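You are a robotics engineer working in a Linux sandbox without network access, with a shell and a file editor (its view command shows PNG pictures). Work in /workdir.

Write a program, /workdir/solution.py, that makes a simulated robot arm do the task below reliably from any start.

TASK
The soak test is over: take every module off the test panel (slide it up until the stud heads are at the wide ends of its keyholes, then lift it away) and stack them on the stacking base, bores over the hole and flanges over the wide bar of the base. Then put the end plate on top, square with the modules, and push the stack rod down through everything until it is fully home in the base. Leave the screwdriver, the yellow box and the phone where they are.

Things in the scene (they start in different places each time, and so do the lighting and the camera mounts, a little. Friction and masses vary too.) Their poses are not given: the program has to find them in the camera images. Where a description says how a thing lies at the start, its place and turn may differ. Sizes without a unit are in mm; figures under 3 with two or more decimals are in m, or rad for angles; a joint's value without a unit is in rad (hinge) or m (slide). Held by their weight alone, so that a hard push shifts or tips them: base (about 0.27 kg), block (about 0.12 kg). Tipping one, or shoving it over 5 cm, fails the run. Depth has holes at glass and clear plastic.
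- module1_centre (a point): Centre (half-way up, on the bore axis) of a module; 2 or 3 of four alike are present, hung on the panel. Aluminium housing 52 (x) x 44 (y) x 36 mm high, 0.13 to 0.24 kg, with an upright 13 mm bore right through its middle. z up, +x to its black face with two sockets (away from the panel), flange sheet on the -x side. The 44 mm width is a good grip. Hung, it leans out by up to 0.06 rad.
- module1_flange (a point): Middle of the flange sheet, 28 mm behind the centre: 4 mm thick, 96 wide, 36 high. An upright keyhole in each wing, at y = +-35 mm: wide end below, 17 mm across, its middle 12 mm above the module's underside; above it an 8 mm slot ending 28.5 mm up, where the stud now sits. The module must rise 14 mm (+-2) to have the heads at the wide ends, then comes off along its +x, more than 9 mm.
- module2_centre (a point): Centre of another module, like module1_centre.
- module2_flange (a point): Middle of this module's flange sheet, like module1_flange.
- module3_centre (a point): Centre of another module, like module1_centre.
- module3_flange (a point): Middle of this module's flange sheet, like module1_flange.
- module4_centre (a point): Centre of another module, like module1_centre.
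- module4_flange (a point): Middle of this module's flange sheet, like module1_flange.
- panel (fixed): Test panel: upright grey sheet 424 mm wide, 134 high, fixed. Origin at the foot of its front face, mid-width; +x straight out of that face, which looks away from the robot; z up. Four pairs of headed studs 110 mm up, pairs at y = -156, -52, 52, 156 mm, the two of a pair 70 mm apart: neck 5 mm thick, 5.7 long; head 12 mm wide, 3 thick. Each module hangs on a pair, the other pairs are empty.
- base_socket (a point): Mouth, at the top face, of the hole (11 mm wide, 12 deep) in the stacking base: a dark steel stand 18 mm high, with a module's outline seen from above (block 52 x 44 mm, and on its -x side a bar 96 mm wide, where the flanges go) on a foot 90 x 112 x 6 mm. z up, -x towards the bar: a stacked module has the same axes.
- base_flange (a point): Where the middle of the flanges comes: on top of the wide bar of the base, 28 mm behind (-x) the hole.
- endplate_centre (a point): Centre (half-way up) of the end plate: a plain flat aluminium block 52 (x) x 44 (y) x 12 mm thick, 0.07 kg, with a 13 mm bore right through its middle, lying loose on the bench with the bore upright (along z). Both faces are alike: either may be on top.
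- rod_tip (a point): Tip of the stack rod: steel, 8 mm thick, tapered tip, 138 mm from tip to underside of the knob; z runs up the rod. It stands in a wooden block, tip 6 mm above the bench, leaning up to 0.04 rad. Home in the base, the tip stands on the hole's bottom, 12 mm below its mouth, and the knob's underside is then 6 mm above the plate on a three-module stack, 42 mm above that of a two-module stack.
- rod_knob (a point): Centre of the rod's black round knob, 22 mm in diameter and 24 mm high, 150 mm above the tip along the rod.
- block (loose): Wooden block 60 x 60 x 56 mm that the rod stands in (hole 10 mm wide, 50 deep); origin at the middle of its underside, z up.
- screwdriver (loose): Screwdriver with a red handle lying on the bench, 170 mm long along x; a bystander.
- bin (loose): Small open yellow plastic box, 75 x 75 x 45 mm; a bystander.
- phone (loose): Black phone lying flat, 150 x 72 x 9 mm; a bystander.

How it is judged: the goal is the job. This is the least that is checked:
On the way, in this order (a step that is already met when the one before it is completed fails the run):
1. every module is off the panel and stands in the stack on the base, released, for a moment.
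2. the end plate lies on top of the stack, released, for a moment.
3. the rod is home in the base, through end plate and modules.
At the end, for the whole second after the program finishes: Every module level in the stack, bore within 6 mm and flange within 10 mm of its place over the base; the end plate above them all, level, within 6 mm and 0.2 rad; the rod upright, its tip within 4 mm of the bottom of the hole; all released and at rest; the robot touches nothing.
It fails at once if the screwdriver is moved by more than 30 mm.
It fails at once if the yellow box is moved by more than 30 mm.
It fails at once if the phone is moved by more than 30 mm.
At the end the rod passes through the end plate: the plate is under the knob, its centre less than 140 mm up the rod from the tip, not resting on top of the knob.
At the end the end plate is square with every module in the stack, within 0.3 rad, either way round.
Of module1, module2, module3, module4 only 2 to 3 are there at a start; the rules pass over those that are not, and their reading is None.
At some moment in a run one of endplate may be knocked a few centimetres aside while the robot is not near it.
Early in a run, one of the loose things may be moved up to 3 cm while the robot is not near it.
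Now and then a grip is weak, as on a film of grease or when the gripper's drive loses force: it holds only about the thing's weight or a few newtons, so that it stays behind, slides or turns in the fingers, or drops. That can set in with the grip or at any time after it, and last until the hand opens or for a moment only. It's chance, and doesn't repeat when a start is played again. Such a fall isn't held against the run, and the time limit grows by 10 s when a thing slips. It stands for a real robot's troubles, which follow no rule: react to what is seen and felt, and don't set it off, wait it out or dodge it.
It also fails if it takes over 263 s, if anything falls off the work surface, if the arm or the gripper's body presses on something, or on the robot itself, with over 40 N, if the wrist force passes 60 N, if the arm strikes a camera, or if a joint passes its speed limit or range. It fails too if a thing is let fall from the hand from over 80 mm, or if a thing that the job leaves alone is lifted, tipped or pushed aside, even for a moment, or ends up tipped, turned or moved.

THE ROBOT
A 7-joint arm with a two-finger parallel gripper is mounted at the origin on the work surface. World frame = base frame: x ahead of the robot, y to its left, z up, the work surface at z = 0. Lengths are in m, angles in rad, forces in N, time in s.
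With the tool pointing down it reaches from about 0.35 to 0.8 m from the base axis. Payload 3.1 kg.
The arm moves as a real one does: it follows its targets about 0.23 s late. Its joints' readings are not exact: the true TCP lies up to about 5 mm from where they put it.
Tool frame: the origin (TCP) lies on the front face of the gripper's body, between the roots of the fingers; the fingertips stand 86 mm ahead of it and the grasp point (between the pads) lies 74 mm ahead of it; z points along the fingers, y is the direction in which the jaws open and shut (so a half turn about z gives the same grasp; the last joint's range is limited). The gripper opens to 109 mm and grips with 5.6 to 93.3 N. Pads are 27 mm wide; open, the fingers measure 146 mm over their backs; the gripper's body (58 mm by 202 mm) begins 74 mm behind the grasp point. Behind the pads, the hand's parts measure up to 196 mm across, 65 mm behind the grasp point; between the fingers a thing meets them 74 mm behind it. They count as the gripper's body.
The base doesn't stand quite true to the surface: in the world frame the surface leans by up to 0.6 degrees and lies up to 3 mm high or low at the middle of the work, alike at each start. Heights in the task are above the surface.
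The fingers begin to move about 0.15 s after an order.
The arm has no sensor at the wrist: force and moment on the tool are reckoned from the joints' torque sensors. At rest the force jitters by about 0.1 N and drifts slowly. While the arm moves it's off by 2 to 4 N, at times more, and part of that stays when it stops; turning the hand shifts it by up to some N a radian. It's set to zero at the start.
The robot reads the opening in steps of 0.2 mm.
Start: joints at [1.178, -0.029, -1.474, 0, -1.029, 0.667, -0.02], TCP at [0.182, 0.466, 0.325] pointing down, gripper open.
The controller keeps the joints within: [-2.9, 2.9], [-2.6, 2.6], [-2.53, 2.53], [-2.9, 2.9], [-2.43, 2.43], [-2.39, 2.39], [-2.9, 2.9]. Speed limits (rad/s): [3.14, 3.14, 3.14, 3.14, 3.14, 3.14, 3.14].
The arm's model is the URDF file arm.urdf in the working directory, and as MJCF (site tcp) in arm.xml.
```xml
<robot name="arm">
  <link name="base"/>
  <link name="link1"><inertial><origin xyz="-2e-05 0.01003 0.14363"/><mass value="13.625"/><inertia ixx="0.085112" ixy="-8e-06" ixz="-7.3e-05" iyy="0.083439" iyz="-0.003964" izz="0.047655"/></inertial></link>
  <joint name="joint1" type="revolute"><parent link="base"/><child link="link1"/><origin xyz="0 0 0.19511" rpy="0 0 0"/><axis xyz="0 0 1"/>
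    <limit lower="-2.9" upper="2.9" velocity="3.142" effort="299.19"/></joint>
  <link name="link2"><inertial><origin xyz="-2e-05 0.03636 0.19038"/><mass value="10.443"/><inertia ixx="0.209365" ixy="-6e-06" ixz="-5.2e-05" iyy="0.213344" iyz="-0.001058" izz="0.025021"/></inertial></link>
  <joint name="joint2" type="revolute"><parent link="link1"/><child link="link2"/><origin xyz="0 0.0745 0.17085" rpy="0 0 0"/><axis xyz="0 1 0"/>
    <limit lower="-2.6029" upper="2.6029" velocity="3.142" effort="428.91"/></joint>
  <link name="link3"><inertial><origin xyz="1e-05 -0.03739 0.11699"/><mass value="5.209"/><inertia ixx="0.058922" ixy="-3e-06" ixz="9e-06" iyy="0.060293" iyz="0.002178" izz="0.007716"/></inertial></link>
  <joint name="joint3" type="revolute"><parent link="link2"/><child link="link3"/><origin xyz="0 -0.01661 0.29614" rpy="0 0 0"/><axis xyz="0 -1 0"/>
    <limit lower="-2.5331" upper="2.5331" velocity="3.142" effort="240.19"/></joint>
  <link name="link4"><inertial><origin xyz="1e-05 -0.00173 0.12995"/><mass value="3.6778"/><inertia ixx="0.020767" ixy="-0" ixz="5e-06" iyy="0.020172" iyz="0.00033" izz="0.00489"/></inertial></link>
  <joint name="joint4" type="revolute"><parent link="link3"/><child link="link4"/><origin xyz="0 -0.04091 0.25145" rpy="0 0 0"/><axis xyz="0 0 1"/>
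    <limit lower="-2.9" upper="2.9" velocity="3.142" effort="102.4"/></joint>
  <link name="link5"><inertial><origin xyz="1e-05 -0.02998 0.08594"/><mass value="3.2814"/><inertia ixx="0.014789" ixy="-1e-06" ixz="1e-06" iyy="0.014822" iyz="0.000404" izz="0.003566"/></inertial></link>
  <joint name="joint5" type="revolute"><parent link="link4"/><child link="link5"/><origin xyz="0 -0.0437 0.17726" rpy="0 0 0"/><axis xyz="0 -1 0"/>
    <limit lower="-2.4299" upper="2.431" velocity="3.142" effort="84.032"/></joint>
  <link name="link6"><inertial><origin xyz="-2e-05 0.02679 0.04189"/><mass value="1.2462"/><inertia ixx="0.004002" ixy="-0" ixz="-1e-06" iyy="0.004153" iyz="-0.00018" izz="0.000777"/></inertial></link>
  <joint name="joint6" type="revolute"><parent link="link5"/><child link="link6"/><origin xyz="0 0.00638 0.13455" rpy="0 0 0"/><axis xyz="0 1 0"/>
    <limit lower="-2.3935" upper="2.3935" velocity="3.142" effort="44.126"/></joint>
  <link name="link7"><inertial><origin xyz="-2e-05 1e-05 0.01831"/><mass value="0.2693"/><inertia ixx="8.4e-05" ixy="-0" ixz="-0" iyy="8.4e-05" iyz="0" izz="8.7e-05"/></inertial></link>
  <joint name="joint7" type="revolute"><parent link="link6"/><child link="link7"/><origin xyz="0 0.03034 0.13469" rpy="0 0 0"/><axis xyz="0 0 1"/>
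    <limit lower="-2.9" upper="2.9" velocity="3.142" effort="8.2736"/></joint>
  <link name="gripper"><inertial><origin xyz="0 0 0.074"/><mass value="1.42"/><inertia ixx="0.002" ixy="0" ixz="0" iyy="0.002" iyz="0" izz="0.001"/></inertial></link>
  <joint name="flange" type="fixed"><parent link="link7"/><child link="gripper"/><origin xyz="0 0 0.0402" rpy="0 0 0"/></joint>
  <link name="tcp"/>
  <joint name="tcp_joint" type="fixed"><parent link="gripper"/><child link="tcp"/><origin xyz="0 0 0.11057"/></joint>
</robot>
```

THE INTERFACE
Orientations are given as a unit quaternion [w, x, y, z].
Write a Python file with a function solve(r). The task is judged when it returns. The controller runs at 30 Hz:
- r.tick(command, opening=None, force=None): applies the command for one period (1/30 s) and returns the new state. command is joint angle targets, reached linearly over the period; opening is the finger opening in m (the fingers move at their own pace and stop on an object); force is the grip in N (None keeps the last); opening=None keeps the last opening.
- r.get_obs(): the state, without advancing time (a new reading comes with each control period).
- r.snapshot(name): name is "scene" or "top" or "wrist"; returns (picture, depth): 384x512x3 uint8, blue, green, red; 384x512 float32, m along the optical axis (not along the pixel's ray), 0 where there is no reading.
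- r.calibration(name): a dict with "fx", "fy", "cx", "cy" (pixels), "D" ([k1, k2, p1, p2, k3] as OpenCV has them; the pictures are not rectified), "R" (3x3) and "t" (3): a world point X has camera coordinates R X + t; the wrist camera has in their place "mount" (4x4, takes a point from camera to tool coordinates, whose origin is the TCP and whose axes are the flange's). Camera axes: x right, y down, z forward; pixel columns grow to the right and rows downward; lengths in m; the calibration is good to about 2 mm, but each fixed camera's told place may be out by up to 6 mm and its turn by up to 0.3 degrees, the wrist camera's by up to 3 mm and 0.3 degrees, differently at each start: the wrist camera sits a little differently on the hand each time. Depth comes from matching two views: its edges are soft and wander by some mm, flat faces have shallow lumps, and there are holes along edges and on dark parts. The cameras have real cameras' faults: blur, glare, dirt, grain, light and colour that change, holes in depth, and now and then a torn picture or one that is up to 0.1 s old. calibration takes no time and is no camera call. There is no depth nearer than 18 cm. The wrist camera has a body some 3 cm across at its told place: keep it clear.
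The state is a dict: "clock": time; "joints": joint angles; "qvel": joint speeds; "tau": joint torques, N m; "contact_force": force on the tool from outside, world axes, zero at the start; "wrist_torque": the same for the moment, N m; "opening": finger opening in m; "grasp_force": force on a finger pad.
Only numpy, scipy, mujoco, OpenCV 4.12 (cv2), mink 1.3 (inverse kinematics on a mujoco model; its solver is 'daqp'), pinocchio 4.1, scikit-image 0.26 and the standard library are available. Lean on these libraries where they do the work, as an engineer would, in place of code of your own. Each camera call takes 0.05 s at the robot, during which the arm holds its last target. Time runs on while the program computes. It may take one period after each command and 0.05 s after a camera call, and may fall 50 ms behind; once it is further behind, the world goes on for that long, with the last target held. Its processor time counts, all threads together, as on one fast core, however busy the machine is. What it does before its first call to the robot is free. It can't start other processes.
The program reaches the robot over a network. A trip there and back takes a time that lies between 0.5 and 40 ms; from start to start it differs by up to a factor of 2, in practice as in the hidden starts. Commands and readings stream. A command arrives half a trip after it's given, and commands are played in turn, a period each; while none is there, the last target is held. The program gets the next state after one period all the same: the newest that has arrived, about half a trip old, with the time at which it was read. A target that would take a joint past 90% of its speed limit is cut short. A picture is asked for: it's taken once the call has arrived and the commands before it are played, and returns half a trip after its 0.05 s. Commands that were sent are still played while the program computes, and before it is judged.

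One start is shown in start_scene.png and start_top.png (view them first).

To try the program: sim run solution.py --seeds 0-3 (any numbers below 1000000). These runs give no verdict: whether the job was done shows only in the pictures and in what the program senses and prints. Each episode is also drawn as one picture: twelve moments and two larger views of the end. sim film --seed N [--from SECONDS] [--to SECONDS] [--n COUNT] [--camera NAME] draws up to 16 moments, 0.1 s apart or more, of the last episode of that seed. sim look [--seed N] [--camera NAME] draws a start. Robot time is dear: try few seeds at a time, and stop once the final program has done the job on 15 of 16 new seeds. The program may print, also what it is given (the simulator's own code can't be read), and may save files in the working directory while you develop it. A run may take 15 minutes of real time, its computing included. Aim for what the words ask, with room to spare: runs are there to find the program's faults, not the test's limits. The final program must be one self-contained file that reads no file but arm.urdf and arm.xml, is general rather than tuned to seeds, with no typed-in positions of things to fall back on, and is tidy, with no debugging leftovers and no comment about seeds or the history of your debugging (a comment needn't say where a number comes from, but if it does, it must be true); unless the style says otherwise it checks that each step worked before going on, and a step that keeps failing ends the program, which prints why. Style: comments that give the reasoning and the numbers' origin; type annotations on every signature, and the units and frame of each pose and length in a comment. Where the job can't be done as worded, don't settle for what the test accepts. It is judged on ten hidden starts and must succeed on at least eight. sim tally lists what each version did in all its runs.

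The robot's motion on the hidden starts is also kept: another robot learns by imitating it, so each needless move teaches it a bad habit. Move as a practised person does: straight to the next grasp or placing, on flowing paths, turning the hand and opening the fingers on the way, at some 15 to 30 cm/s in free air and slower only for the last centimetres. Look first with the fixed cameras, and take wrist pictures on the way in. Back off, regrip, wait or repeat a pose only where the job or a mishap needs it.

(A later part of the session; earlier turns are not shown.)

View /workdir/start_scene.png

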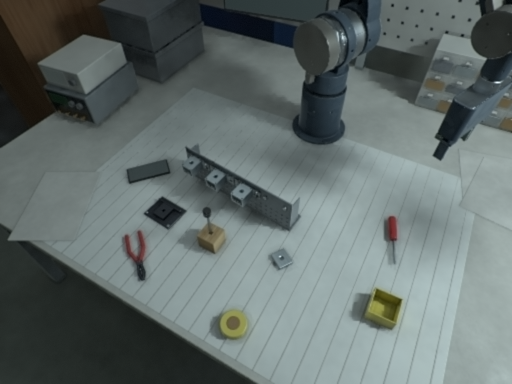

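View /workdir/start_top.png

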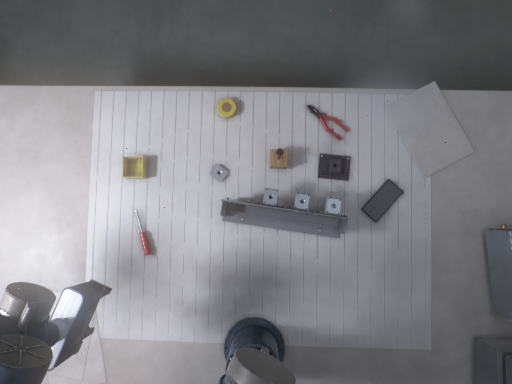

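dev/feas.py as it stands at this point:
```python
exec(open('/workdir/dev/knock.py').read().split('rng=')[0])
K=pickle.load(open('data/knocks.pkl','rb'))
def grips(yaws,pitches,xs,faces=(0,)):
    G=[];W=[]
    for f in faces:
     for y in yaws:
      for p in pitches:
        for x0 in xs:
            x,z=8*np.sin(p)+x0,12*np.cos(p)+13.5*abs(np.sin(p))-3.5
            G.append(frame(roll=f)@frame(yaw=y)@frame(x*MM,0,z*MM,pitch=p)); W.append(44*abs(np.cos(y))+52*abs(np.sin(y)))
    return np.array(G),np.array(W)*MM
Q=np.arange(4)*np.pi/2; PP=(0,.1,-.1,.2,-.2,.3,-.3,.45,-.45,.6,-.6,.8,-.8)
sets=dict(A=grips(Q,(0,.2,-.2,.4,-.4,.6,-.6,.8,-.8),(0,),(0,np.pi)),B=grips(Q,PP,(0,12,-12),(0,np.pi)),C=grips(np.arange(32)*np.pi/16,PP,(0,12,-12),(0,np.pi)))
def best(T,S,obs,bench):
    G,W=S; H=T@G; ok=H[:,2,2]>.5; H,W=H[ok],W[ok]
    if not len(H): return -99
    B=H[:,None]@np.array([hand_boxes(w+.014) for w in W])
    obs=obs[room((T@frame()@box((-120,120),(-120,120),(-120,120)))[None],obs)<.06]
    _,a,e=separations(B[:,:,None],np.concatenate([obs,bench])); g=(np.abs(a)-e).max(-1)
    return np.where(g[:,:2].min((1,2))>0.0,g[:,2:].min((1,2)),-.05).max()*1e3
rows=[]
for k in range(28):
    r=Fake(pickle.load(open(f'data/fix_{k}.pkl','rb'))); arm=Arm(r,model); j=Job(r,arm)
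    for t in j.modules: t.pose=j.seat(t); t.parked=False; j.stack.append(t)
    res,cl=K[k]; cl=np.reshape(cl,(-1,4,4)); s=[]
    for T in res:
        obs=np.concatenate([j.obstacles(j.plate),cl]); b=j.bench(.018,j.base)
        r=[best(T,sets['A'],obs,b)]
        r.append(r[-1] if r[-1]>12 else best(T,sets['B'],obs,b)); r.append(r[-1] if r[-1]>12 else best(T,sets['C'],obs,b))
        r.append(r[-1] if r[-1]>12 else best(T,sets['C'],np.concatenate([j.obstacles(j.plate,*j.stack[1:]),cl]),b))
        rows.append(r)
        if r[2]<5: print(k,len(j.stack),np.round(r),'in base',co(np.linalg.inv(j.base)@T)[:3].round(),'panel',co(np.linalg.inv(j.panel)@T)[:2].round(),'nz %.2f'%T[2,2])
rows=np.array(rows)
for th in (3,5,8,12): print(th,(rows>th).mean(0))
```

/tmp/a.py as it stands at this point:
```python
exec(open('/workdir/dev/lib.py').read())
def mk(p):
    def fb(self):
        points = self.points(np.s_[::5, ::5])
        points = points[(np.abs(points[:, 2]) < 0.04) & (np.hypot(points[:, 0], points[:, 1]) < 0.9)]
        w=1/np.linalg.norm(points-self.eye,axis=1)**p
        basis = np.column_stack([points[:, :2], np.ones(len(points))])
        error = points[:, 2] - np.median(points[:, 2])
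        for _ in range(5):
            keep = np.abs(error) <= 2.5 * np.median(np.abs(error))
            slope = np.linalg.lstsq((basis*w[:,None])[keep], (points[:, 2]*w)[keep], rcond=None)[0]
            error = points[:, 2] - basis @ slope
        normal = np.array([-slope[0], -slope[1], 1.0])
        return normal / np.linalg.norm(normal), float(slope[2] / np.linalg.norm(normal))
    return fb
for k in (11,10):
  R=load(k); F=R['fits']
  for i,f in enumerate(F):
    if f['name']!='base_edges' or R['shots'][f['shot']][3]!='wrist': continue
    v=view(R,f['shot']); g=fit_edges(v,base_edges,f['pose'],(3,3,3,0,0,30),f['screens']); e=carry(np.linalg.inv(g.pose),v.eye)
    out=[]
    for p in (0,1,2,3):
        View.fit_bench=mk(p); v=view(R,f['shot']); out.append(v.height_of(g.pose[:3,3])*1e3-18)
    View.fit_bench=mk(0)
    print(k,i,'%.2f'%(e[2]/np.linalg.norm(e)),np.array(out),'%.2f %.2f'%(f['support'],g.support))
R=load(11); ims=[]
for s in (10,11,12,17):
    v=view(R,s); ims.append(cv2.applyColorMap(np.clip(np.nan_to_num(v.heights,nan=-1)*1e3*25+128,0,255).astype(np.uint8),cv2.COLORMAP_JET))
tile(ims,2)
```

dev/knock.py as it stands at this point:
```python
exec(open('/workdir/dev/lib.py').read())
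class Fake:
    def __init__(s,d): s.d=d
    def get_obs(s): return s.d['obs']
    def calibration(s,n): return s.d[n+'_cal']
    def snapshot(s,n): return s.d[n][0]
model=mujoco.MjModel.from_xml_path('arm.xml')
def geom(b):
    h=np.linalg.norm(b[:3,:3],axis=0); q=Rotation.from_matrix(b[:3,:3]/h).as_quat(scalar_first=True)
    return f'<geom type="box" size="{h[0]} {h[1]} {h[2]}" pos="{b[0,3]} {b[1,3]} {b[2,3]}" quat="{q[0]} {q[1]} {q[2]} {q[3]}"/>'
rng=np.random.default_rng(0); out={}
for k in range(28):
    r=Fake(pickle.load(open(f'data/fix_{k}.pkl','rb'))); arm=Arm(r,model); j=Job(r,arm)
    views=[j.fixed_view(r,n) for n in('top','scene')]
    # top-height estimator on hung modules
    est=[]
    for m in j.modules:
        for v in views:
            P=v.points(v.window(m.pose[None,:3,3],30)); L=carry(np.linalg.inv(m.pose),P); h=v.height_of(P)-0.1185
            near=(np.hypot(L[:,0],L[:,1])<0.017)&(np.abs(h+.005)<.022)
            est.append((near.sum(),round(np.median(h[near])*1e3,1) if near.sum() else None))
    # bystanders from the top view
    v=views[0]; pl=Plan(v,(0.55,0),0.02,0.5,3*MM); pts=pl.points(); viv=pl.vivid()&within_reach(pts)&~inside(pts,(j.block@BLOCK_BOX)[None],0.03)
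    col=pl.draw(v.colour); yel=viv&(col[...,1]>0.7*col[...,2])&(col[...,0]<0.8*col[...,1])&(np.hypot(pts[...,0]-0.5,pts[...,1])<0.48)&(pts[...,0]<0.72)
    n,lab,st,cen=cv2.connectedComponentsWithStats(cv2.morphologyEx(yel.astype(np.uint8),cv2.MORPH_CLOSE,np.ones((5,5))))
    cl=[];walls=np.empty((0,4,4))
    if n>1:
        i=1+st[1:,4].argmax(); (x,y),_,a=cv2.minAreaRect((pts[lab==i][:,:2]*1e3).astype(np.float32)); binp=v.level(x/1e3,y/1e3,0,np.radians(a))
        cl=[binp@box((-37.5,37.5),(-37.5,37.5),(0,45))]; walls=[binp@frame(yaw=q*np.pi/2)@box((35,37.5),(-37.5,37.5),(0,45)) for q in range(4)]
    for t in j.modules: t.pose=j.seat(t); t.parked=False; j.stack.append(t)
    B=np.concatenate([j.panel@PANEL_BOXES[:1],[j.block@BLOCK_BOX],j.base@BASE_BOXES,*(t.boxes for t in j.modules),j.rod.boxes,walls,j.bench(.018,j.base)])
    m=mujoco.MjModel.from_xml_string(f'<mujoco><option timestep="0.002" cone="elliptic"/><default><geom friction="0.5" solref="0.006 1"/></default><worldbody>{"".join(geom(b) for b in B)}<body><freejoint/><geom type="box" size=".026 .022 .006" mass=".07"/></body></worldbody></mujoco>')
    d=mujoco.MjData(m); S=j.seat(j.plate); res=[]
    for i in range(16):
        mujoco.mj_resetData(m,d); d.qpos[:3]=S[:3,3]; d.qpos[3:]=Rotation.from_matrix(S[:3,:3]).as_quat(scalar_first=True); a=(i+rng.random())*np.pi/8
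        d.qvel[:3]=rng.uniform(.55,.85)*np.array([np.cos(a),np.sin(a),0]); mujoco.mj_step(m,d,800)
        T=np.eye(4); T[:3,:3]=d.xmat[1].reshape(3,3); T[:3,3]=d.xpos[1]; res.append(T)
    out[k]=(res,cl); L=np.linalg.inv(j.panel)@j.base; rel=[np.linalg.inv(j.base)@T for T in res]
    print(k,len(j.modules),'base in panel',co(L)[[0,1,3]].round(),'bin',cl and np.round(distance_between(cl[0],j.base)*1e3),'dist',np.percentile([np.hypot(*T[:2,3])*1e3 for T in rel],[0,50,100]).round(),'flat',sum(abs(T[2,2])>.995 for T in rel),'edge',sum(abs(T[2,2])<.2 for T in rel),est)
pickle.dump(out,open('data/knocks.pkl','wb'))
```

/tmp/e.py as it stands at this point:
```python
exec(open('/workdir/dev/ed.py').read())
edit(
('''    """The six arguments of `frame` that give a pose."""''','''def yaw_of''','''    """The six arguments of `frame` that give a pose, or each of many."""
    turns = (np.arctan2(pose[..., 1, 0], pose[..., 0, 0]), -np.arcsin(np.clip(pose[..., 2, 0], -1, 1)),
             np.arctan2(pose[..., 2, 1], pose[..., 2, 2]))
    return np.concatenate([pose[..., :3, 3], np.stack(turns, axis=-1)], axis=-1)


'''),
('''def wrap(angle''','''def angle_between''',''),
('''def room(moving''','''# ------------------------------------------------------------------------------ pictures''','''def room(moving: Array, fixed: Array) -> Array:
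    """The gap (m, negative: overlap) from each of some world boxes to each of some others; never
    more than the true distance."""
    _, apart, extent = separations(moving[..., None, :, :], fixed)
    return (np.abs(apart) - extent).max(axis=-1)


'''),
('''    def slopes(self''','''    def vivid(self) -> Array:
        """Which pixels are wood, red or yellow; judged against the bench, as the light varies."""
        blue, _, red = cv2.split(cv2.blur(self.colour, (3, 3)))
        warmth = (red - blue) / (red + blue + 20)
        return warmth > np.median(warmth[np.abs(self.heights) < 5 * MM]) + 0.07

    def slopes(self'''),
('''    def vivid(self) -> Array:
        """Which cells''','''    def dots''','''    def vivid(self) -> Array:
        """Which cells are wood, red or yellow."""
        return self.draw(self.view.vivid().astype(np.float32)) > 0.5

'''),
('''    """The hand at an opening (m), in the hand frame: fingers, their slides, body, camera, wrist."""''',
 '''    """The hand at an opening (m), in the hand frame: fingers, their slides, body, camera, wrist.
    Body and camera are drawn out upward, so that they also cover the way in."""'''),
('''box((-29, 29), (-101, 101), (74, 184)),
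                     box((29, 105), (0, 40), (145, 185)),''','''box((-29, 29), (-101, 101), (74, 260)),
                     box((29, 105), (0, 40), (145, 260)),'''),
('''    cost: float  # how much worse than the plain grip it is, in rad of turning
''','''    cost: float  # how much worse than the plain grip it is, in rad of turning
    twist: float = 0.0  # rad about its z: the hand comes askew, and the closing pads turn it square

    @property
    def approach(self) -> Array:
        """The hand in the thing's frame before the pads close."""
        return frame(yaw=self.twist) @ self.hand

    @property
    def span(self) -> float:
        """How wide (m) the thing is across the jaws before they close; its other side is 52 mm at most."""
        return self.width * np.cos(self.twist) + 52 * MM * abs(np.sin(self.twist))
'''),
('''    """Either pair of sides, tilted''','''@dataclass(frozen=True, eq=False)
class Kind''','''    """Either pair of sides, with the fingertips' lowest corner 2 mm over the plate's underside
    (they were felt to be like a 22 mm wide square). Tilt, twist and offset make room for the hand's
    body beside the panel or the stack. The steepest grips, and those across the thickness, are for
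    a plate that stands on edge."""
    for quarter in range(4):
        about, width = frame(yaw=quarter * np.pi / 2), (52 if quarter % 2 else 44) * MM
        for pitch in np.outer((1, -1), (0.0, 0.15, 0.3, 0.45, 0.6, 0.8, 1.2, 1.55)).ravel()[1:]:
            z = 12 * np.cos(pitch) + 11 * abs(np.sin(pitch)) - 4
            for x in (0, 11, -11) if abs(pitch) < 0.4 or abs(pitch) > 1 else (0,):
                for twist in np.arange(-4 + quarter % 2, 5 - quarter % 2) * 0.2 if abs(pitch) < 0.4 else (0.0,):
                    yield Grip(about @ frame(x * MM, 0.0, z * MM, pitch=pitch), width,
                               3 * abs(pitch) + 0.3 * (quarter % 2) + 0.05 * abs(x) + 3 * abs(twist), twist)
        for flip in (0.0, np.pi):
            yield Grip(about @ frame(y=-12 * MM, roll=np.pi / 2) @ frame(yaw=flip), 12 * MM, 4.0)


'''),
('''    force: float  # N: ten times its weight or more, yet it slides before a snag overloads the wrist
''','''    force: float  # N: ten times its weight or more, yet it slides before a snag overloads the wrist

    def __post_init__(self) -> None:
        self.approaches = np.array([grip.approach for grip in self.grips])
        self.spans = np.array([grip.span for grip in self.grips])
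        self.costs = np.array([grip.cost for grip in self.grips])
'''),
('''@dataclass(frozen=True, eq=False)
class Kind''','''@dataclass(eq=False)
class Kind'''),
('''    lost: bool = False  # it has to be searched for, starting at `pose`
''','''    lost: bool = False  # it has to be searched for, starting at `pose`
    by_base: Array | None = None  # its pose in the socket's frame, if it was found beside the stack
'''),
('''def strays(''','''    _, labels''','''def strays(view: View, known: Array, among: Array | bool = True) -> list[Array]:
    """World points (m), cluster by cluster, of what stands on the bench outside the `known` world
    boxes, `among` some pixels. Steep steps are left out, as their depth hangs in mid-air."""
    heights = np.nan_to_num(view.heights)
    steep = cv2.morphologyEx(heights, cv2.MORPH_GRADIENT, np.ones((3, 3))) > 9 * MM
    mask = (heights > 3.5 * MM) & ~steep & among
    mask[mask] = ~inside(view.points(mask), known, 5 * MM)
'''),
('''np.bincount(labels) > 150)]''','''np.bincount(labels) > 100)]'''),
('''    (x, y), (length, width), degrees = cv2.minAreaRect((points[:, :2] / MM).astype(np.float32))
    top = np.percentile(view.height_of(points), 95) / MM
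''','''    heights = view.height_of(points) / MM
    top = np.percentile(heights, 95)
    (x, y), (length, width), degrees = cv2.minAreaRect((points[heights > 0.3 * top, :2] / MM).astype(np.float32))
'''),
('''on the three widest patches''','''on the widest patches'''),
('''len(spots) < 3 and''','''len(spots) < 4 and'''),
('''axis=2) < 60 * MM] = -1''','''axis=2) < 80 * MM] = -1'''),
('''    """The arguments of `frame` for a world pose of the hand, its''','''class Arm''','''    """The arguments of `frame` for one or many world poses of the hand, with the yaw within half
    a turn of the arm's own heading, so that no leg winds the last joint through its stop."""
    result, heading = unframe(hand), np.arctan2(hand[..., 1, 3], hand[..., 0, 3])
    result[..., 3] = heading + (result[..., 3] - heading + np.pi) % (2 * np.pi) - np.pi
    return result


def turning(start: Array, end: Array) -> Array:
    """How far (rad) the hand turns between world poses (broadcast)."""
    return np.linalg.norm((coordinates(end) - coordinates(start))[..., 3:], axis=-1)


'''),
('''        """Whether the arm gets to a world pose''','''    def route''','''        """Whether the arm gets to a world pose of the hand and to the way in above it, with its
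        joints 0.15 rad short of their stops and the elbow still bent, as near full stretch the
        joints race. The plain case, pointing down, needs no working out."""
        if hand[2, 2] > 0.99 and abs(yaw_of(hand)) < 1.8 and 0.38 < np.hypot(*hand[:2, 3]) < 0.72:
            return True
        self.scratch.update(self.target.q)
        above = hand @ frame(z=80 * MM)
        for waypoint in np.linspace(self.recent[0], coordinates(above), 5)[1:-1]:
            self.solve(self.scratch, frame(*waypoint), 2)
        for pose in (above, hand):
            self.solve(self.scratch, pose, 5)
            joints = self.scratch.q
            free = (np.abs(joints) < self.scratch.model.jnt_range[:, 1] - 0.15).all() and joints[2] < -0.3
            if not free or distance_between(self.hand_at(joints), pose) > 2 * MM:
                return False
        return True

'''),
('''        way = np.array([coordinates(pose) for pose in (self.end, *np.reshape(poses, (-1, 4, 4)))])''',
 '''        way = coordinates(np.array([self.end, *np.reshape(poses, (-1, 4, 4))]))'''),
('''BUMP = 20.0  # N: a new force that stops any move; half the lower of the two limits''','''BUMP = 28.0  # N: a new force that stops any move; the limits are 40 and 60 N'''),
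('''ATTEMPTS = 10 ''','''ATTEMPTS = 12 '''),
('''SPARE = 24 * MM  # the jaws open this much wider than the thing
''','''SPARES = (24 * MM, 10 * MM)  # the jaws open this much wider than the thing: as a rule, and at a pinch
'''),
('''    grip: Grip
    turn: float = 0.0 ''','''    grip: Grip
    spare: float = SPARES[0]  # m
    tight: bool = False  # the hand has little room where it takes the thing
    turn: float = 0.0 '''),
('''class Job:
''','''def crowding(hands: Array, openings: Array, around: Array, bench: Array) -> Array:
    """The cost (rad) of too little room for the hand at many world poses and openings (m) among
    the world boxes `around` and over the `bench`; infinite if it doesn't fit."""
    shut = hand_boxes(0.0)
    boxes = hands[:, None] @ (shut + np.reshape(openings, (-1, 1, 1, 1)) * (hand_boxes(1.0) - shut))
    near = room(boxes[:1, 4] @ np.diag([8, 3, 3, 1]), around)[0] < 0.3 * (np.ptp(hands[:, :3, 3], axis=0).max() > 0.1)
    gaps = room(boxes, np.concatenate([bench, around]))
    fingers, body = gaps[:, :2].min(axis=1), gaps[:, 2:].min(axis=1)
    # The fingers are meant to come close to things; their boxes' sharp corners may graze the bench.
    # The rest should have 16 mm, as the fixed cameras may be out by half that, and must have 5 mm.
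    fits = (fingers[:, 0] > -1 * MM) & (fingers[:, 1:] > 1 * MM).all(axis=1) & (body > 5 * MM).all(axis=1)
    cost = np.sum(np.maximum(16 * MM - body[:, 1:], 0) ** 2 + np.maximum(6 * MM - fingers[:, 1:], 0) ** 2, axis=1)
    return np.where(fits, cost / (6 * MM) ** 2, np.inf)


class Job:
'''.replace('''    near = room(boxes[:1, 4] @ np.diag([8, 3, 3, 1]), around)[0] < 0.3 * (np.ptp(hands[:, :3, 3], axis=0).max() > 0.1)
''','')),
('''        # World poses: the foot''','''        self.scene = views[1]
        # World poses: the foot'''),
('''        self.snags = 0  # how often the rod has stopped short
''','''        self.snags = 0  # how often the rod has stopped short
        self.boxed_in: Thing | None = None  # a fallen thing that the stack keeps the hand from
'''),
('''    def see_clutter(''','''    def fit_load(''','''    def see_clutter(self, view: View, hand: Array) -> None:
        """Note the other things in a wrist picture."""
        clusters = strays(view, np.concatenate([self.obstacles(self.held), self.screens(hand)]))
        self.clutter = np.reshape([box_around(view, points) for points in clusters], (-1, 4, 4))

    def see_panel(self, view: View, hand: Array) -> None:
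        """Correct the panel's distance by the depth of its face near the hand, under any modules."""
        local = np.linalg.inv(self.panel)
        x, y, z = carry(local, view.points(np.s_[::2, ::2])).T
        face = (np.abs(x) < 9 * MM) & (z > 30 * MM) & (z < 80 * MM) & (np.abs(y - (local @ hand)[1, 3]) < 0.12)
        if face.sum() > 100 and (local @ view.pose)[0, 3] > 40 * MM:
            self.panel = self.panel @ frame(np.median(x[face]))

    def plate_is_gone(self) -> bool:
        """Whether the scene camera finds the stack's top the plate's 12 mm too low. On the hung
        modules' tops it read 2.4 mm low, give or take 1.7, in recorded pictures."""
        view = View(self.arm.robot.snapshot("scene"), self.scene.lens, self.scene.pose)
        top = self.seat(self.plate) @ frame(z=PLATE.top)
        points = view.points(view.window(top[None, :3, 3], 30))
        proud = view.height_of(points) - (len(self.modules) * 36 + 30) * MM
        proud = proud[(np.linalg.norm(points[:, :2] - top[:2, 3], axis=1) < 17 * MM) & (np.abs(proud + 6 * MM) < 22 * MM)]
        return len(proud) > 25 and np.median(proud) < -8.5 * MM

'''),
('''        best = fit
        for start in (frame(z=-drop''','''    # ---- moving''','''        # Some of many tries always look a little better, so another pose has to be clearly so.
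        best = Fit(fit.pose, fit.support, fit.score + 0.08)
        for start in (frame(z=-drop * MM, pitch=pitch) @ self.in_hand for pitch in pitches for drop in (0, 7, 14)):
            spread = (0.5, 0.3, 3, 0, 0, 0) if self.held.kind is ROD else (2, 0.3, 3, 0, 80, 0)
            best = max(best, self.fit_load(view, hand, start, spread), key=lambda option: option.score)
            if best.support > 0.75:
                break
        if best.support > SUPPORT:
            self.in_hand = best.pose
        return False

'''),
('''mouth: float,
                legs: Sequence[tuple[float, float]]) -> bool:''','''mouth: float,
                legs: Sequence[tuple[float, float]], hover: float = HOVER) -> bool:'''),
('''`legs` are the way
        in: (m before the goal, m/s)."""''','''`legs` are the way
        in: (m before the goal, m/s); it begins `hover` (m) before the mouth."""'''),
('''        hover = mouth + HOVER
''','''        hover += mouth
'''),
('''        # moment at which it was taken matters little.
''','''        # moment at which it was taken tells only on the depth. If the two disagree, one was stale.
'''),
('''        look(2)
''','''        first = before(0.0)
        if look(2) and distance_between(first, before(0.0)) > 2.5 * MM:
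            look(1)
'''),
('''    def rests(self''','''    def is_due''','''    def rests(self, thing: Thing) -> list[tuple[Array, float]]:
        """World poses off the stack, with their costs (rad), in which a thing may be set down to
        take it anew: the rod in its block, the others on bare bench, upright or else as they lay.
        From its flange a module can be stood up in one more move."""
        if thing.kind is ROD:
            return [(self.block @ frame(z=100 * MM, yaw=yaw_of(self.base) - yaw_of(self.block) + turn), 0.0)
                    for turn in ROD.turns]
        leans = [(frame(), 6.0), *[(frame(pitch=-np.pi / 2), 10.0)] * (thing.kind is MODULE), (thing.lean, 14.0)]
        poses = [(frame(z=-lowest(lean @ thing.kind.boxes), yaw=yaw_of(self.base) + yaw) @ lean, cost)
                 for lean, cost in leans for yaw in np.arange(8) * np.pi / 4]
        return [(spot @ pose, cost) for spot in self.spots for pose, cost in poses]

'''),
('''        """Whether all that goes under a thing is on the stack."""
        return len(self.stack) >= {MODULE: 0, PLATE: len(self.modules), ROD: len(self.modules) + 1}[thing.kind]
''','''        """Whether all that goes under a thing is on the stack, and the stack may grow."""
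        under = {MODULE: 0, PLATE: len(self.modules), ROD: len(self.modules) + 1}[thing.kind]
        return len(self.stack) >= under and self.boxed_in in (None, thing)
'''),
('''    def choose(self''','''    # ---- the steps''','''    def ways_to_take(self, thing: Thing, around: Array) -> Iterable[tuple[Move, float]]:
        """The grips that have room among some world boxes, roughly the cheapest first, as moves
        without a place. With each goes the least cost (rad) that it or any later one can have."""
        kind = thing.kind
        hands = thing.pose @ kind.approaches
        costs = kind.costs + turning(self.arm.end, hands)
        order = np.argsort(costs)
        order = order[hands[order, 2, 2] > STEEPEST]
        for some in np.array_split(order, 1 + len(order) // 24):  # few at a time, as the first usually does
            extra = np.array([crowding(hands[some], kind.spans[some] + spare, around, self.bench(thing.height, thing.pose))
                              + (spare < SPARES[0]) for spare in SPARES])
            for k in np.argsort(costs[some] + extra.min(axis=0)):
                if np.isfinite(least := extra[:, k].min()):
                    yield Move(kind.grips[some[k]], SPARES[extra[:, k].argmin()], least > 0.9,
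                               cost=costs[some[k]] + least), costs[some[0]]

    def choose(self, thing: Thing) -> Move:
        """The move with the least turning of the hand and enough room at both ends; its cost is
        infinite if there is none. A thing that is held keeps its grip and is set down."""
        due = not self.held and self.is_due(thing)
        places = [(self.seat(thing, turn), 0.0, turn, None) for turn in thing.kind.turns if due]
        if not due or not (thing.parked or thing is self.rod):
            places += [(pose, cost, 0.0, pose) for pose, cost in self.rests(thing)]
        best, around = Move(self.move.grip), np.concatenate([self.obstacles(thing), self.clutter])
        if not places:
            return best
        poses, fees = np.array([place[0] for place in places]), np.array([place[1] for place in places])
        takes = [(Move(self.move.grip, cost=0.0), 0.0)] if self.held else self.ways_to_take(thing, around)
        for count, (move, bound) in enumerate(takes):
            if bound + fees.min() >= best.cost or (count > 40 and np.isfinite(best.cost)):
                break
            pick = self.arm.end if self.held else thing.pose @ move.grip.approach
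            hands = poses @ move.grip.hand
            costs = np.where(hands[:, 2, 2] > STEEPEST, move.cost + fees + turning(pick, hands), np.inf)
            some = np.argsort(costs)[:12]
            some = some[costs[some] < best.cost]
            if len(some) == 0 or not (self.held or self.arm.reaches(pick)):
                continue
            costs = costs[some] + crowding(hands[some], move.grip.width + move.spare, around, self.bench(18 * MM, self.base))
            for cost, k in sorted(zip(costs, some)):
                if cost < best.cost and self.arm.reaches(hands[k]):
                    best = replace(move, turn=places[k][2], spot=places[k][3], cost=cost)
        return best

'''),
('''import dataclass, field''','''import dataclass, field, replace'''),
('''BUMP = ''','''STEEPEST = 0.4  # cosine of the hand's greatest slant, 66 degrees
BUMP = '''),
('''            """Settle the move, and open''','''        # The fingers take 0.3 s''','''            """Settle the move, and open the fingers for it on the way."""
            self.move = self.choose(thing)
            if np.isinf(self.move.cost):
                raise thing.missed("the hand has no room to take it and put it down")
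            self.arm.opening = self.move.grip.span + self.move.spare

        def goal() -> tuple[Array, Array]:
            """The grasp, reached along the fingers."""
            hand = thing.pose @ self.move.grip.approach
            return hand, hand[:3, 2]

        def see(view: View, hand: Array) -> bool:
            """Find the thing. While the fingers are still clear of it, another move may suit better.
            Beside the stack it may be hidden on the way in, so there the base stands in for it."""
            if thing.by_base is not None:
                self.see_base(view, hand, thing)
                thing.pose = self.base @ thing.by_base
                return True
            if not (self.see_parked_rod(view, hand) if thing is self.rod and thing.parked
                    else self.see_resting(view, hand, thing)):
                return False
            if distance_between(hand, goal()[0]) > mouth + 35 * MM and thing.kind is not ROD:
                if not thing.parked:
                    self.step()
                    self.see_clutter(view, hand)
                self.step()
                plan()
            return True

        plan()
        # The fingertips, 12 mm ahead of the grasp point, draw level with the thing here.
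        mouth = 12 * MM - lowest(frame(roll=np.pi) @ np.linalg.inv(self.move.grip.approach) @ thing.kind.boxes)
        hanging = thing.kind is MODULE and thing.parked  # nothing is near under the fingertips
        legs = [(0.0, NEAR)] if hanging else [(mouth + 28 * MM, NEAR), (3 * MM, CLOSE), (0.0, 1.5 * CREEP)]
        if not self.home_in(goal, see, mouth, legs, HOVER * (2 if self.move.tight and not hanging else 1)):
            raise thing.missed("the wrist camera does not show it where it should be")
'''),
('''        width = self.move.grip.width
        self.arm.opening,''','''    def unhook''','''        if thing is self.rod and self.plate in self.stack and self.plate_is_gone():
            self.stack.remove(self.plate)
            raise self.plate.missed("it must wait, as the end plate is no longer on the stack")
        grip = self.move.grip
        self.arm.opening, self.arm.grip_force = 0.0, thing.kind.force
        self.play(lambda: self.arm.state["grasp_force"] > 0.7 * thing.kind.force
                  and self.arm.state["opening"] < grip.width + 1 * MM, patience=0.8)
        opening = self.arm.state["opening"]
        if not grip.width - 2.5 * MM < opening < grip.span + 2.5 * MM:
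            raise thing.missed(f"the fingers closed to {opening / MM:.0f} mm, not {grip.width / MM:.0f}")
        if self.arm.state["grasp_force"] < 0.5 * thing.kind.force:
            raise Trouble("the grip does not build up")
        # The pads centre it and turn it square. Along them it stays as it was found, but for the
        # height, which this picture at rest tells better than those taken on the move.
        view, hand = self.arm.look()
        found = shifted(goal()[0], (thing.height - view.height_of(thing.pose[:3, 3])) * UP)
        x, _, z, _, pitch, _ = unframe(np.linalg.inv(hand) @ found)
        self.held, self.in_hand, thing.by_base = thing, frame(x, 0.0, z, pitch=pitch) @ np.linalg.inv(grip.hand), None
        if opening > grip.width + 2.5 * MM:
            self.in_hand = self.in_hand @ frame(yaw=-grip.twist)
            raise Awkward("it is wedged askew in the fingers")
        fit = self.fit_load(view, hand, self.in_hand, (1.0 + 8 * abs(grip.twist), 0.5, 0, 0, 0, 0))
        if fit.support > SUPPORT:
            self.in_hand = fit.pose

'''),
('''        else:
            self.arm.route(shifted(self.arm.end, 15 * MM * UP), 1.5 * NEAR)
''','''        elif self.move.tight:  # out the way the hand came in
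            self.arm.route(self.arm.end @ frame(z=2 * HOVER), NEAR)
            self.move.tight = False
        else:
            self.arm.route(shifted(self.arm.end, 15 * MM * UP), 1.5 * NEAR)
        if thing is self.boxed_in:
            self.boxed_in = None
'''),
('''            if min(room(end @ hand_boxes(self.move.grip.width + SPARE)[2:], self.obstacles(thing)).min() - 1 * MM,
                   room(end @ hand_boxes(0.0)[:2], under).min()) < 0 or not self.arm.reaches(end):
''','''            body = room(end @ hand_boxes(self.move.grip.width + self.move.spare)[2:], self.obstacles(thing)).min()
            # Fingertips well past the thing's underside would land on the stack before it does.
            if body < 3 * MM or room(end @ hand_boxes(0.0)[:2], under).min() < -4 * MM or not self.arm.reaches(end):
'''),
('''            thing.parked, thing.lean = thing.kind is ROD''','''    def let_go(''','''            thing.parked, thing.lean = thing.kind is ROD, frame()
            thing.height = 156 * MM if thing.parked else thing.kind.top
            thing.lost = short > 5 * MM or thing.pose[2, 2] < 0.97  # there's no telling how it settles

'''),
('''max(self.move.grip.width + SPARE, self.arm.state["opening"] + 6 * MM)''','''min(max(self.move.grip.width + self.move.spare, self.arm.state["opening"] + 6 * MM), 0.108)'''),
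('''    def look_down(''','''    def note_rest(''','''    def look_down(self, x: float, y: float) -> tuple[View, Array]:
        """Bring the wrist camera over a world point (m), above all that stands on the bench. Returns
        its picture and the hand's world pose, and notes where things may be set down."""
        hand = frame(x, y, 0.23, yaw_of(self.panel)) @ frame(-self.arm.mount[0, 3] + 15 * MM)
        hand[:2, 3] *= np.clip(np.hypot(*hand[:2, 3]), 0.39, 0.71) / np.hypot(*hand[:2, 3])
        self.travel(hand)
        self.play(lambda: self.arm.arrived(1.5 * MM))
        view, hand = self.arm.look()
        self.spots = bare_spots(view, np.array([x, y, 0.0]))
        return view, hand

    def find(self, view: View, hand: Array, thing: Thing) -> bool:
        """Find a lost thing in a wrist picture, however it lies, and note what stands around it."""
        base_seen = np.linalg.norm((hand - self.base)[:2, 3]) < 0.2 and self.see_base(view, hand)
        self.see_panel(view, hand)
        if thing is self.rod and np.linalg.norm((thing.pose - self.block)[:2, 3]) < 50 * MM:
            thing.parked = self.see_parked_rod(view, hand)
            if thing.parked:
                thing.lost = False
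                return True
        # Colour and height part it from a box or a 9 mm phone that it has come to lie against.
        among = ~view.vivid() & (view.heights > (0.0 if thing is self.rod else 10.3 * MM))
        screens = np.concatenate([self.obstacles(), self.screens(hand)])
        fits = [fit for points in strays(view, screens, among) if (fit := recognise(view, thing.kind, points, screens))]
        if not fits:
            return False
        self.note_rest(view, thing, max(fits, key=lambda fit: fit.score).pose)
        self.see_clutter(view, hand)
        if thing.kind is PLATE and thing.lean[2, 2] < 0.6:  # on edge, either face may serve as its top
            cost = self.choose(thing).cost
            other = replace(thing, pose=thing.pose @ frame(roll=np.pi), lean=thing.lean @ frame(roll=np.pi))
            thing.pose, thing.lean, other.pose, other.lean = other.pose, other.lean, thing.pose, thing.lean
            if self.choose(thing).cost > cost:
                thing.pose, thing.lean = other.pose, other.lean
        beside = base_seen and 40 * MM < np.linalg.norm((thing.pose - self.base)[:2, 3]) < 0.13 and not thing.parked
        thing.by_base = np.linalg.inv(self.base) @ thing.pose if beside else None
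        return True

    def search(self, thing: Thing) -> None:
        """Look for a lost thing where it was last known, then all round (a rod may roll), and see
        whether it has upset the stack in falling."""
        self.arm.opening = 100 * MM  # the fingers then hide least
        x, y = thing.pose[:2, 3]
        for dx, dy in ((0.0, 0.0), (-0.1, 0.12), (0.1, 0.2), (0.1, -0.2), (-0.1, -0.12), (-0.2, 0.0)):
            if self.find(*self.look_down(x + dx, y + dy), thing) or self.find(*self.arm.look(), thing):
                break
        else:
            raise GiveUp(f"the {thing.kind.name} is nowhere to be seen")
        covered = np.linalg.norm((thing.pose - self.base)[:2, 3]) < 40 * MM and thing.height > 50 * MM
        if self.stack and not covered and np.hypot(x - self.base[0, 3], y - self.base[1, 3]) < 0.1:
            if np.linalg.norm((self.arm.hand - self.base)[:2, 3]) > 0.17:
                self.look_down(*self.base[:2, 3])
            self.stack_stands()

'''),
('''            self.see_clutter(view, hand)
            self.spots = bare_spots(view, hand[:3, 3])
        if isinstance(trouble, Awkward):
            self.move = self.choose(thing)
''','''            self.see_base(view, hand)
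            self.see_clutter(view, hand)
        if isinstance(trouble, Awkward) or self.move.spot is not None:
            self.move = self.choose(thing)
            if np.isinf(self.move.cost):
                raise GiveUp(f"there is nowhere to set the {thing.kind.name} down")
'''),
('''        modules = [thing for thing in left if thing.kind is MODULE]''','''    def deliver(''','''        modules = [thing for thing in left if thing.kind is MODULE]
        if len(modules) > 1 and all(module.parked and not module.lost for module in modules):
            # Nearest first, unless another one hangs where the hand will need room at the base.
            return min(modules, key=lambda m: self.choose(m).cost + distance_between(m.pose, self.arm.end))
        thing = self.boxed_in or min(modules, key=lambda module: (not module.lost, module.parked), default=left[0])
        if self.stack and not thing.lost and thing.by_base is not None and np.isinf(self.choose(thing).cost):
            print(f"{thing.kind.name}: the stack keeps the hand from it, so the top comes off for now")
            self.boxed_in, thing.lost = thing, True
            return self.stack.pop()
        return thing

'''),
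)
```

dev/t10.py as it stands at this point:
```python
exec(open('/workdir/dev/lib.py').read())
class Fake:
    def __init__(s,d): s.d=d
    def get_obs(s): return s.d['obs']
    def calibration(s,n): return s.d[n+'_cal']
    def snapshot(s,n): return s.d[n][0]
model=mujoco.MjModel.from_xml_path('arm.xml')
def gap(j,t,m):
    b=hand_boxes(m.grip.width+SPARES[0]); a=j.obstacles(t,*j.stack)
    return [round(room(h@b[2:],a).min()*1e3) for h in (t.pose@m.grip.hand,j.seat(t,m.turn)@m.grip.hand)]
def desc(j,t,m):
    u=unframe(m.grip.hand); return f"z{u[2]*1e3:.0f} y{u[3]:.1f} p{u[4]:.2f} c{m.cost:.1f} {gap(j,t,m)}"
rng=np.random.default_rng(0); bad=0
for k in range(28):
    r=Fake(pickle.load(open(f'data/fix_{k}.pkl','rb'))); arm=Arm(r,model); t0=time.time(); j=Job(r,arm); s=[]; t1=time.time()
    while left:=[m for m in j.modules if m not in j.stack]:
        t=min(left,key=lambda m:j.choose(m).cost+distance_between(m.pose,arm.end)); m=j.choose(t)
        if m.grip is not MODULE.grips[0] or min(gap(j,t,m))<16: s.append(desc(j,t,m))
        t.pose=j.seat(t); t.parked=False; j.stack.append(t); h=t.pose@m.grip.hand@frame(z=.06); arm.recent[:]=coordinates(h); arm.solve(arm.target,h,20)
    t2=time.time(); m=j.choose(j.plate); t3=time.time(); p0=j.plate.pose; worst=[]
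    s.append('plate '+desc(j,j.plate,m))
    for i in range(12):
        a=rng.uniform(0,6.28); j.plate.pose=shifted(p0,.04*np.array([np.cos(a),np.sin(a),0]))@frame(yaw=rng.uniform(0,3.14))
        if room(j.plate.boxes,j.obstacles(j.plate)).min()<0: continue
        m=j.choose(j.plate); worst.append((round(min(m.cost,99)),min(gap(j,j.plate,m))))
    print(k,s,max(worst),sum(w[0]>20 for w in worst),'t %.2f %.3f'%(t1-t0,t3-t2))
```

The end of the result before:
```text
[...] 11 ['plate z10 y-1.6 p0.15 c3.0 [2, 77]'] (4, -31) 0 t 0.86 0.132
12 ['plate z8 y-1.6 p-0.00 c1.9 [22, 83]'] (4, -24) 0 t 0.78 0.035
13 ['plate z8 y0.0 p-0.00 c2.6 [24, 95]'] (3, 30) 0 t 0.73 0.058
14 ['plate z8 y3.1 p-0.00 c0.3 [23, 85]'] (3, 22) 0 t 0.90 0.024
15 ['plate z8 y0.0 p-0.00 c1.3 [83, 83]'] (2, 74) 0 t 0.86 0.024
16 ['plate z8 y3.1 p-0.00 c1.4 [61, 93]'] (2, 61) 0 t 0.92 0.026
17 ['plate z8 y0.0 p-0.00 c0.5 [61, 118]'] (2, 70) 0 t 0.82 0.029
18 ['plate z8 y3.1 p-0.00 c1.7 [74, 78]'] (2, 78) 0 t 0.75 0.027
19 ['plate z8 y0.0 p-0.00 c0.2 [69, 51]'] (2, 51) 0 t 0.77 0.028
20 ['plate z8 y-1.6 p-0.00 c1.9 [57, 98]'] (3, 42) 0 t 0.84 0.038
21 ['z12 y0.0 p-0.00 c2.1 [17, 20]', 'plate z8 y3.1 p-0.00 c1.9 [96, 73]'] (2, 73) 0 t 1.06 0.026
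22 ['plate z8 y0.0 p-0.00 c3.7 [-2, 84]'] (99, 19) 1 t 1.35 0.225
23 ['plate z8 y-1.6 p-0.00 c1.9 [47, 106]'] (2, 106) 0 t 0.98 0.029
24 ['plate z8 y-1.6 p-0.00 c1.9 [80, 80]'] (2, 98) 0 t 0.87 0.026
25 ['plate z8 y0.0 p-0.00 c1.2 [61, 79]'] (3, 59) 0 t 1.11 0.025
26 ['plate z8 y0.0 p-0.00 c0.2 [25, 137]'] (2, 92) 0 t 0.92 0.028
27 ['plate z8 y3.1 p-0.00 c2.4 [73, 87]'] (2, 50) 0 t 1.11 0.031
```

```bash
cd /workdir && cat > /tmp/a.py <<'E'
import sys
src=open('/workdir/dev/knock.py').read().split('def geom')[0]
A={};B={}
exec(src,A); exec(src.replace("exec(open('/workdir/dev/lib.py').read())","exec(open('/workdir/dev/lib.py').read().replace('/workdir/solution.py','/workdir/dev/v2.py'))"),B)
import pickle
for k in range(28):
    o=[]
    for N in (A,B):
        r=N['Fake'](pickle.load(open(f'data/fix_{k}.pkl','rb'))); j=N['Job'](r,N['Arm'](r,N['model'])); o.append(j)
    a,b=o; d=lambda p,q:(A['co'](p)-A['co'](q))[:4].round().tolist()
    print(k,d(a.panel,b.panel),d(a.base,b.base),d(a.block,b.block),d(a.plate.pose,b.plate.pose),len(a.modules)-len(b.modules))
E
python3 /tmp/a.py
```

```text
0 [0.0, 0.0, 0.0, 0.0] [-0.0, -0.0, 0.0, -0.0] [0.0, 0.0, -0.0, -0.0] [-0.0, -0.0, 0.0, -0.0] 0
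1 [0.0, 0.0, 0.0, 0.0] [-0.0, -0.0, 0.0, 0.0] [0.0, -0.0, 0.0, -0.0] [-0.0, 0.0, -0.0, -0.0] 0
2 [0.0, 0.0, 0.0, -0.0] [0.0, 0.0, 0.0, -0.0] [0.0, -0.0, 0.0, -0.0] [0.0, -0.0, 0.0, -1.0] 0
3 [0.0, 0.0, -0.0, -0.0] [-0.0, 0.0, 0.0, 0.0] [0.0, 0.0, -0.0, 0.0] [-0.0, 0.0, 0.0, -1.0] 0
4 [0.0, 0.0, 0.0, 0.0] [0.0, 0.0, 0.0, -1.0] [-0.0, 0.0, -0.0, 0.0] [0.0, -0.0, -0.0, 1.0] 0
5 [0.0, 0.0, 0.0, 0.0] [-0.0, -0.0, 0.0, -0.0] [-0.0, -0.0, 0.0, 0.0] [-0.0, 0.0, 0.0, -2.0] 0
6 [0.0, 0.0, -0.0, -0.0] [-0.0, 0.0, -0.0, -1.0] [0.0, -0.0, 0.0, -0.0] [0.0, 0.0, 0.0, 1.0] 0
7 [0.0, 0.0, -0.0, -0.0] [-0.0, -0.0, 0.0, -0.0] [-0.0, -0.0, 0.0, -0.0] [0.0, -0.0, 0.0, -0.0] 0
8 [0.0, 0.0, -0.0, 0.0] [-0.0, -0.0, 0.0, -0.0] [-0.0, -0.0, 0.0, 0.0] [0.0, -0.0, -0.0, -0.0] 0
9 [0.0, 0.0, -0.0, -0.0] [0.0, 0.0, 0.0, 0.0] [-0.0, 0.0, 0.0, 0.0] [-0.0, 0.0, -0.0, -0.0] 0
10 [0.0, 0.0, -0.0, -0.0] [0.0, 0.0, 0.0, -0.0] [0.0, 0.0, -0.0, -0.0] [0.0, -0.0, -0.0, -9.0] 0
11 [0.0, 0.0, -0.0, -0.0] [-0.0, -0.0, 0.0, -0.0] [-0.0, -0.0, 0.0, 0.0] [-0.0, 0.0, -0.0, -0.0] 0
12 [0.0, 0.0, -0.0, -0.0] [-0.0, -0.0, 0.0, 0.0] [-0.0, -0.0, 0.0, -0.0] [-0.0, -0.0, 0.0, 2.0] 0
13 [0.0, 0.0, -0.0, 0.0] [-0.0, 0.0, 0.0, -0.0] [-0.0, 0.0, 0.0, 0.0] [-0.0, 0.0, 0.0, -1.0] 0
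14 [0.0, 0.0, -0.0, -0.0] [-0.0, -0.0, 0.0, 0.0] [0.0, -0.0, 0.0, -0.0] [-0.0, -0.0, 0.0, -11.0] 0
15 [0.0, 0.0, -0.0, -0.0] [0.0, -0.0, 0.0, 0.0] [-0.0, -0.0, 0.0, 0.0] [-0.0, 0.0, -0.0, -0.0] 0
16 [0.0, 0.0, -0.0, 0.0] [0.0, 0.0, -0.0, -0.0] [-0.0, 0.0, -0.0, 0.0] [0.0, 0.0, 0.0, 1.0] 0
17 [0.0, 0.0, 0.0, -0.0] [-0.0, -0.0, 0.0, 1.0] [0.0, -0.0, 0.0, -0.0] [-0.0, -0.0, 0.0, 2.0] 0
18 [0.0, 0.0, -0.0, -0.0] [-0.0, -0.0, 0.0, 0.0] [-0.0, 0.0, -0.0, 0.0] [-0.0, -0.0, 0.0, -0.0] 0
19 [0.0, 0.0, -0.0, -0.0] [-0.0, -0.0, -0.0, 0.0] [0.0, 0.0, -0.0, 0.0] [0.0, -0.0, 0.0, 0.0] 0
20 [0.0, -0.0, -0.0, 0.0] [-0.0, -0.0, -0.0, 1.0] [-4.0, -4.0, -0.0, -0.0] [-0.0, -0.0, 0.0, -1.0] 0
21 [0.0, 0.0, -0.0, -0.0] [-0.0, -0.0, 0.0, 1.0] [0.0, -0.0, 0.0, -0.0] [-0.0, -0.0, 0.0, 2.0] 0
22 [-0.0, 0.0, 0.0, 0.0] [-0.0, -0.0, -0.0, -0.0] [-0.0, 0.0, -0.0, 0.0] [-0.0, -0.0, 0.0, 0.0] 0
23 [0.0, 0.0, -0.0, 0.0] [-0.0, -0.0, 0.0, 0.0] [0.0, 0.0, -0.0, 0.0] [0.0, -0.0, -0.0, 0.0] 0
24 [-0.0, 0.0, -0.0, 0.0] [-0.0, -0.0, -0.0, -1.0] [0.0, -0.0, 0.0, -0.0] [-0.0, 0.0, -0.0, 1.0] 0
25 [0.0, 0.0, -0.0, -0.0] [0.0, 0.0, 0.0, 1.0] [0.0, 0.0, -0.0, -0.0] [-0.0, -0.0, 0.0, 0.0] 0
26 [0.0, 0.0, -0.0, -0.0] [-0.0, -0.0, 0.0, -0.0] [0.0, -0.0, 0.0, -0.0] [0.0, -0.0, 0.0, 1.0] 0
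27 [0.0, 0.0, -0.0, -0.0] [-0.0, -0.0, 0.0, 0.0] [0.0, -0.0, 0.0, -0.0] [-0.0, -0.0, 0.0, 3.0] 0
```

```bash
cd /workdir && cat > /tmp/e.py <<'E'
exec(open('/workdir/dev/ed.py').read())
edit(
('''    def ways_to_take(''','''    # ---- the steps''','''    def choose(self, thing: Thing) -> Move:
        """The move with the least turning of the hand and enough room at both ends; its cost is
        infinite if there is none. A thing that is held keeps its grip and is set down."""
        kind, due, best = thing.kind, not self.held and self.is_due(thing), Move(self.move.grip)
        places = [(self.seat(thing, turn), 0.0, turn, None) for turn in kind.turns if due]
        if not due or not (thing.parked or kind is ROD):
            places += [(pose, cost, 0.0, pose) for pose, cost in self.rests(thing)]
        if not places:
            return best
        poses, fees = np.array([place[0] for place in places]), np.array([place[1] for place in places])
        picks = thing.pose @ kind.approaches  # world poses of the hand, grip by grip
        usable = np.flatnonzero(picks[:, 2, 2] > STEEPEST)
        if self.held:
            usable = np.array([kind.grips.index(self.move.grip)])
            picks[usable] = self.arm.end
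        picks, puts = picks[usable], poses @ kind.hands[usable, None]
        costs = (kind.costs[usable] + turning(self.arm.end, picks))[:, None] + turning(picks[:, None], puts) + fees
        costs[puts[..., 2, 2] < STEEPEST] = np.inf
        least, around = costs.min(axis=1), np.concatenate([self.obstacles(thing), self.clutter])
        near = around[room(thing.boxes[0], around) < 0.16]
        # Room and reach take long to work out, so go by rising cost and stop when no more can win.
        order, tried = np.argsort(least), 0
        for some in np.split(order, range(4, len(order), 40)):
            if least[some[0]] >= best.cost or (tried > 20 and np.isfinite(best.cost)):
                break
            extra = np.zeros((1, 1)) if self.held else np.array([
                crowding(picks[some], kind.spans[usable[some]] + spare, near, self.bench(thing.height, thing.pose))
                + (spare < SPARES[0]) for spare in SPARES])
            for _, i, squeeze, spare in sorted(zip(least[some] + extra.min(axis=0), some, extra.min(axis=0),
                                                   np.take(SPARES, extra.argmin(axis=0)))):
                if least[i] + squeeze >= best.cost or not (self.held or self.arm.reaches(picks[i])):
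                    continue
                grip, options, tried = kind.grips[usable[i]], np.argsort(costs[i])[:12], tried + 1
                totals = costs[i, options] + squeeze + crowding(puts[i, options], grip.width + spare, around,
                                                                self.bench(18 * MM, self.base))
                for total, k in sorted(zip(totals, options)):
                    if total < best.cost and self.arm.reaches(puts[i, k]):
                        best = Move(grip, spare, squeeze > 0.9, *places[k][2:], total)
        return best

'''),
('''        self.approaches = ''','''        self.hands = np.array([grip.hand for grip in self.grips])
        self.approaches = '''),
('''    def __post_init__(self) -> None:
''','''    def __post_init__(self) -> None:
        """Tabulate the grips, so that all can be weighed at once."""
'''),
)
E
python3 /tmp/e.py; sed -i 's/t.pose@m.grip.hand,j.seat/t.pose@m.grip.approach,j.seat/; s/f"z{u\[2\]\*1e3:.0f} y/f"tw{m.grip.twist:.1f} x{np.hypot(*u[:2])*1e3:.0f} z{u[2]*1e3:.0f} y/' dev/t10.py;  python3 dev/t10.py
```

```text
0 ['plate tw0.0 x0 z8 y0.0 p-0.00 c1.4 [68, 62]'] (3, 53) 0 t 1.22 0.008
1 ['plate tw0.2 x11 z8 y0.0 p-0.00 c3.5 [8, 75]'] (8, 14) 0 t 1.05 0.060
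2 ['plate tw0.6 x0 z8 y3.1 p-0.00 c2.1 [22, 65]'] (4, 19) 0 t 0.96 0.028
3 ['tw0.0 x0 z2 y0.0 p0.55 c2.6 [37, 13]', 'tw0.0 x0 z2 y0.0 p-0.00 c0.7 [35, 14]', 'plate tw0.0 x0 z8 y0.0 p-0.00 c0.5 [50, 71]'] (3, 27) 0 t 0.91 0.007
4 ['tw0.0 x0 z12 y0.0 p-0.00 c1.0 [15, 127]', 'plate tw0.0 x0 z8 y-1.6 p-0.00 c1.9 [94, 84]'] (2, 127) 0 t 0.81 0.006
5 ['plate tw0.0 x0 z8 y0.0 p-0.00 c0.0 [81, 122]'] (2, 77) 0 t 0.90 0.008
6 ['plate tw0.0 x0 z8 y0.0 p-0.00 c0.4 [69, 147]'] (2, 92) 0 t 1.06 0.007
7 ['plate tw0.0 x0 z8 y-1.6 p-0.00 c1.9 [61, 62]'] (3, 21) 0 t 1.01 0.006
8 ['tw0.0 x0 z2 y0.0 p0.30 c3.3 [42, 23]', 'tw0.0 x0 z2 y0.0 p-0.00 c1.6 [35, 15]', 'plate tw0.0 x0 z11 y0.0 p0.30 c1.4 [14, 50]'] (2, 35) 0 t 0.84 0.069
9 ['plate tw0.0 x0 z8 y3.1 p-0.00 c0.2 [30, 79]'] (3, 29) 0 t 0.99 0.007
10 ['plate tw0.0 x0 z8 y-1.6 p-0.00 c1.9 [21, 98]'] (3, 19) 0 t 0.97 0.010
11 ['plate tw0.2 x0 z10 y-1.6 p0.15 c3.0 [18, 77]'] (4, 15) 0 t 1.05 0.041
12 ['plate tw0.0 x0 z8 y-1.6 p-0.00 c1.9 [22, 83]'] (4, 22) 0 t 0.95 0.006
13 ['plate tw0.0 x0 z8 y0.0 p-0.00 c2.6 [24, 95]'] (3, 30) 0 t 0.95 0.012
14 ['plate tw0.0 x0 z8 y3.1 p-0.00 c0.3 [23, 85]'] (3, 22) 0 t 0.76 0.007
15 ['plate tw0.0 x0 z8 y0.0 p-0.00 c1.3 [83, 83]'] (2, 74) 0 t 1.02 0.007
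16 ['plate tw0.0 x0 z8 y3.1 p-0.00 c1.4 [61, 93]'] (2, 61) 0 t 0.80 0.007
17 ['plate tw0.0 x0 z8 y0.0 p-0.00 c0.5 [61, 118]'] (2, 70) 0 t 0.79 0.006
18 ['plate tw0.0 x0 z8 y3.1 p-0.00 c1.7 [74, 78]'] (2, 78) 0 t 0.76 0.006
19 ['plate tw0.0 x0 z8 y0.0 p-0.00 c0.2 [69, 51]'] (2, 51) 0 t 0.88 0.007
20 ['plate tw0.0 x0 z8 y-1.6 p-0.00 c1.9 [57, 98]'] (3, 42) 0 t 0.88 0.010
21 ['tw0.0 x0 z12 y0.0 p-0.00 c2.1 [17, 20]', 'plate tw0.0 x0 z8 y3.1 p-0.00 c1.9 [96, 73]'] (2, 73) 0 t 0.99 0.006
22 ['plate tw-0.8 x0 z8 y0.0 p-0.00 c3.7 [17, 84]'] (99, 19) 1 t 0.97 0.039
23 ['plate tw0.0 x0 z8 y-1.6 p-0.00 c1.9 [47, 106]'] (2, 106) 0 t 0.97 0.005
24 ['plate tw0.0 x0 z8 y-1.6 p-0.00 c1.9 [80, 80]'] (2, 98) 0 t 0.98 0.006
25 ['plate tw0.2 x0 z8 y0.0 p-0.00 c1.2 [61, 79]'] (3, 59) 0 t 0.95 0.047
26 ['plate tw0.0 x0 z8 y0.0 p-0.00 c0.2 [25, 137]'] (2, 92) 0 t 0.95 0.007
27 ['plate tw0.0 x0 z8 y3.1 p-0.00 c2.4 [73, 87]'] (2, 50) 0 t 0.91 0.021
```

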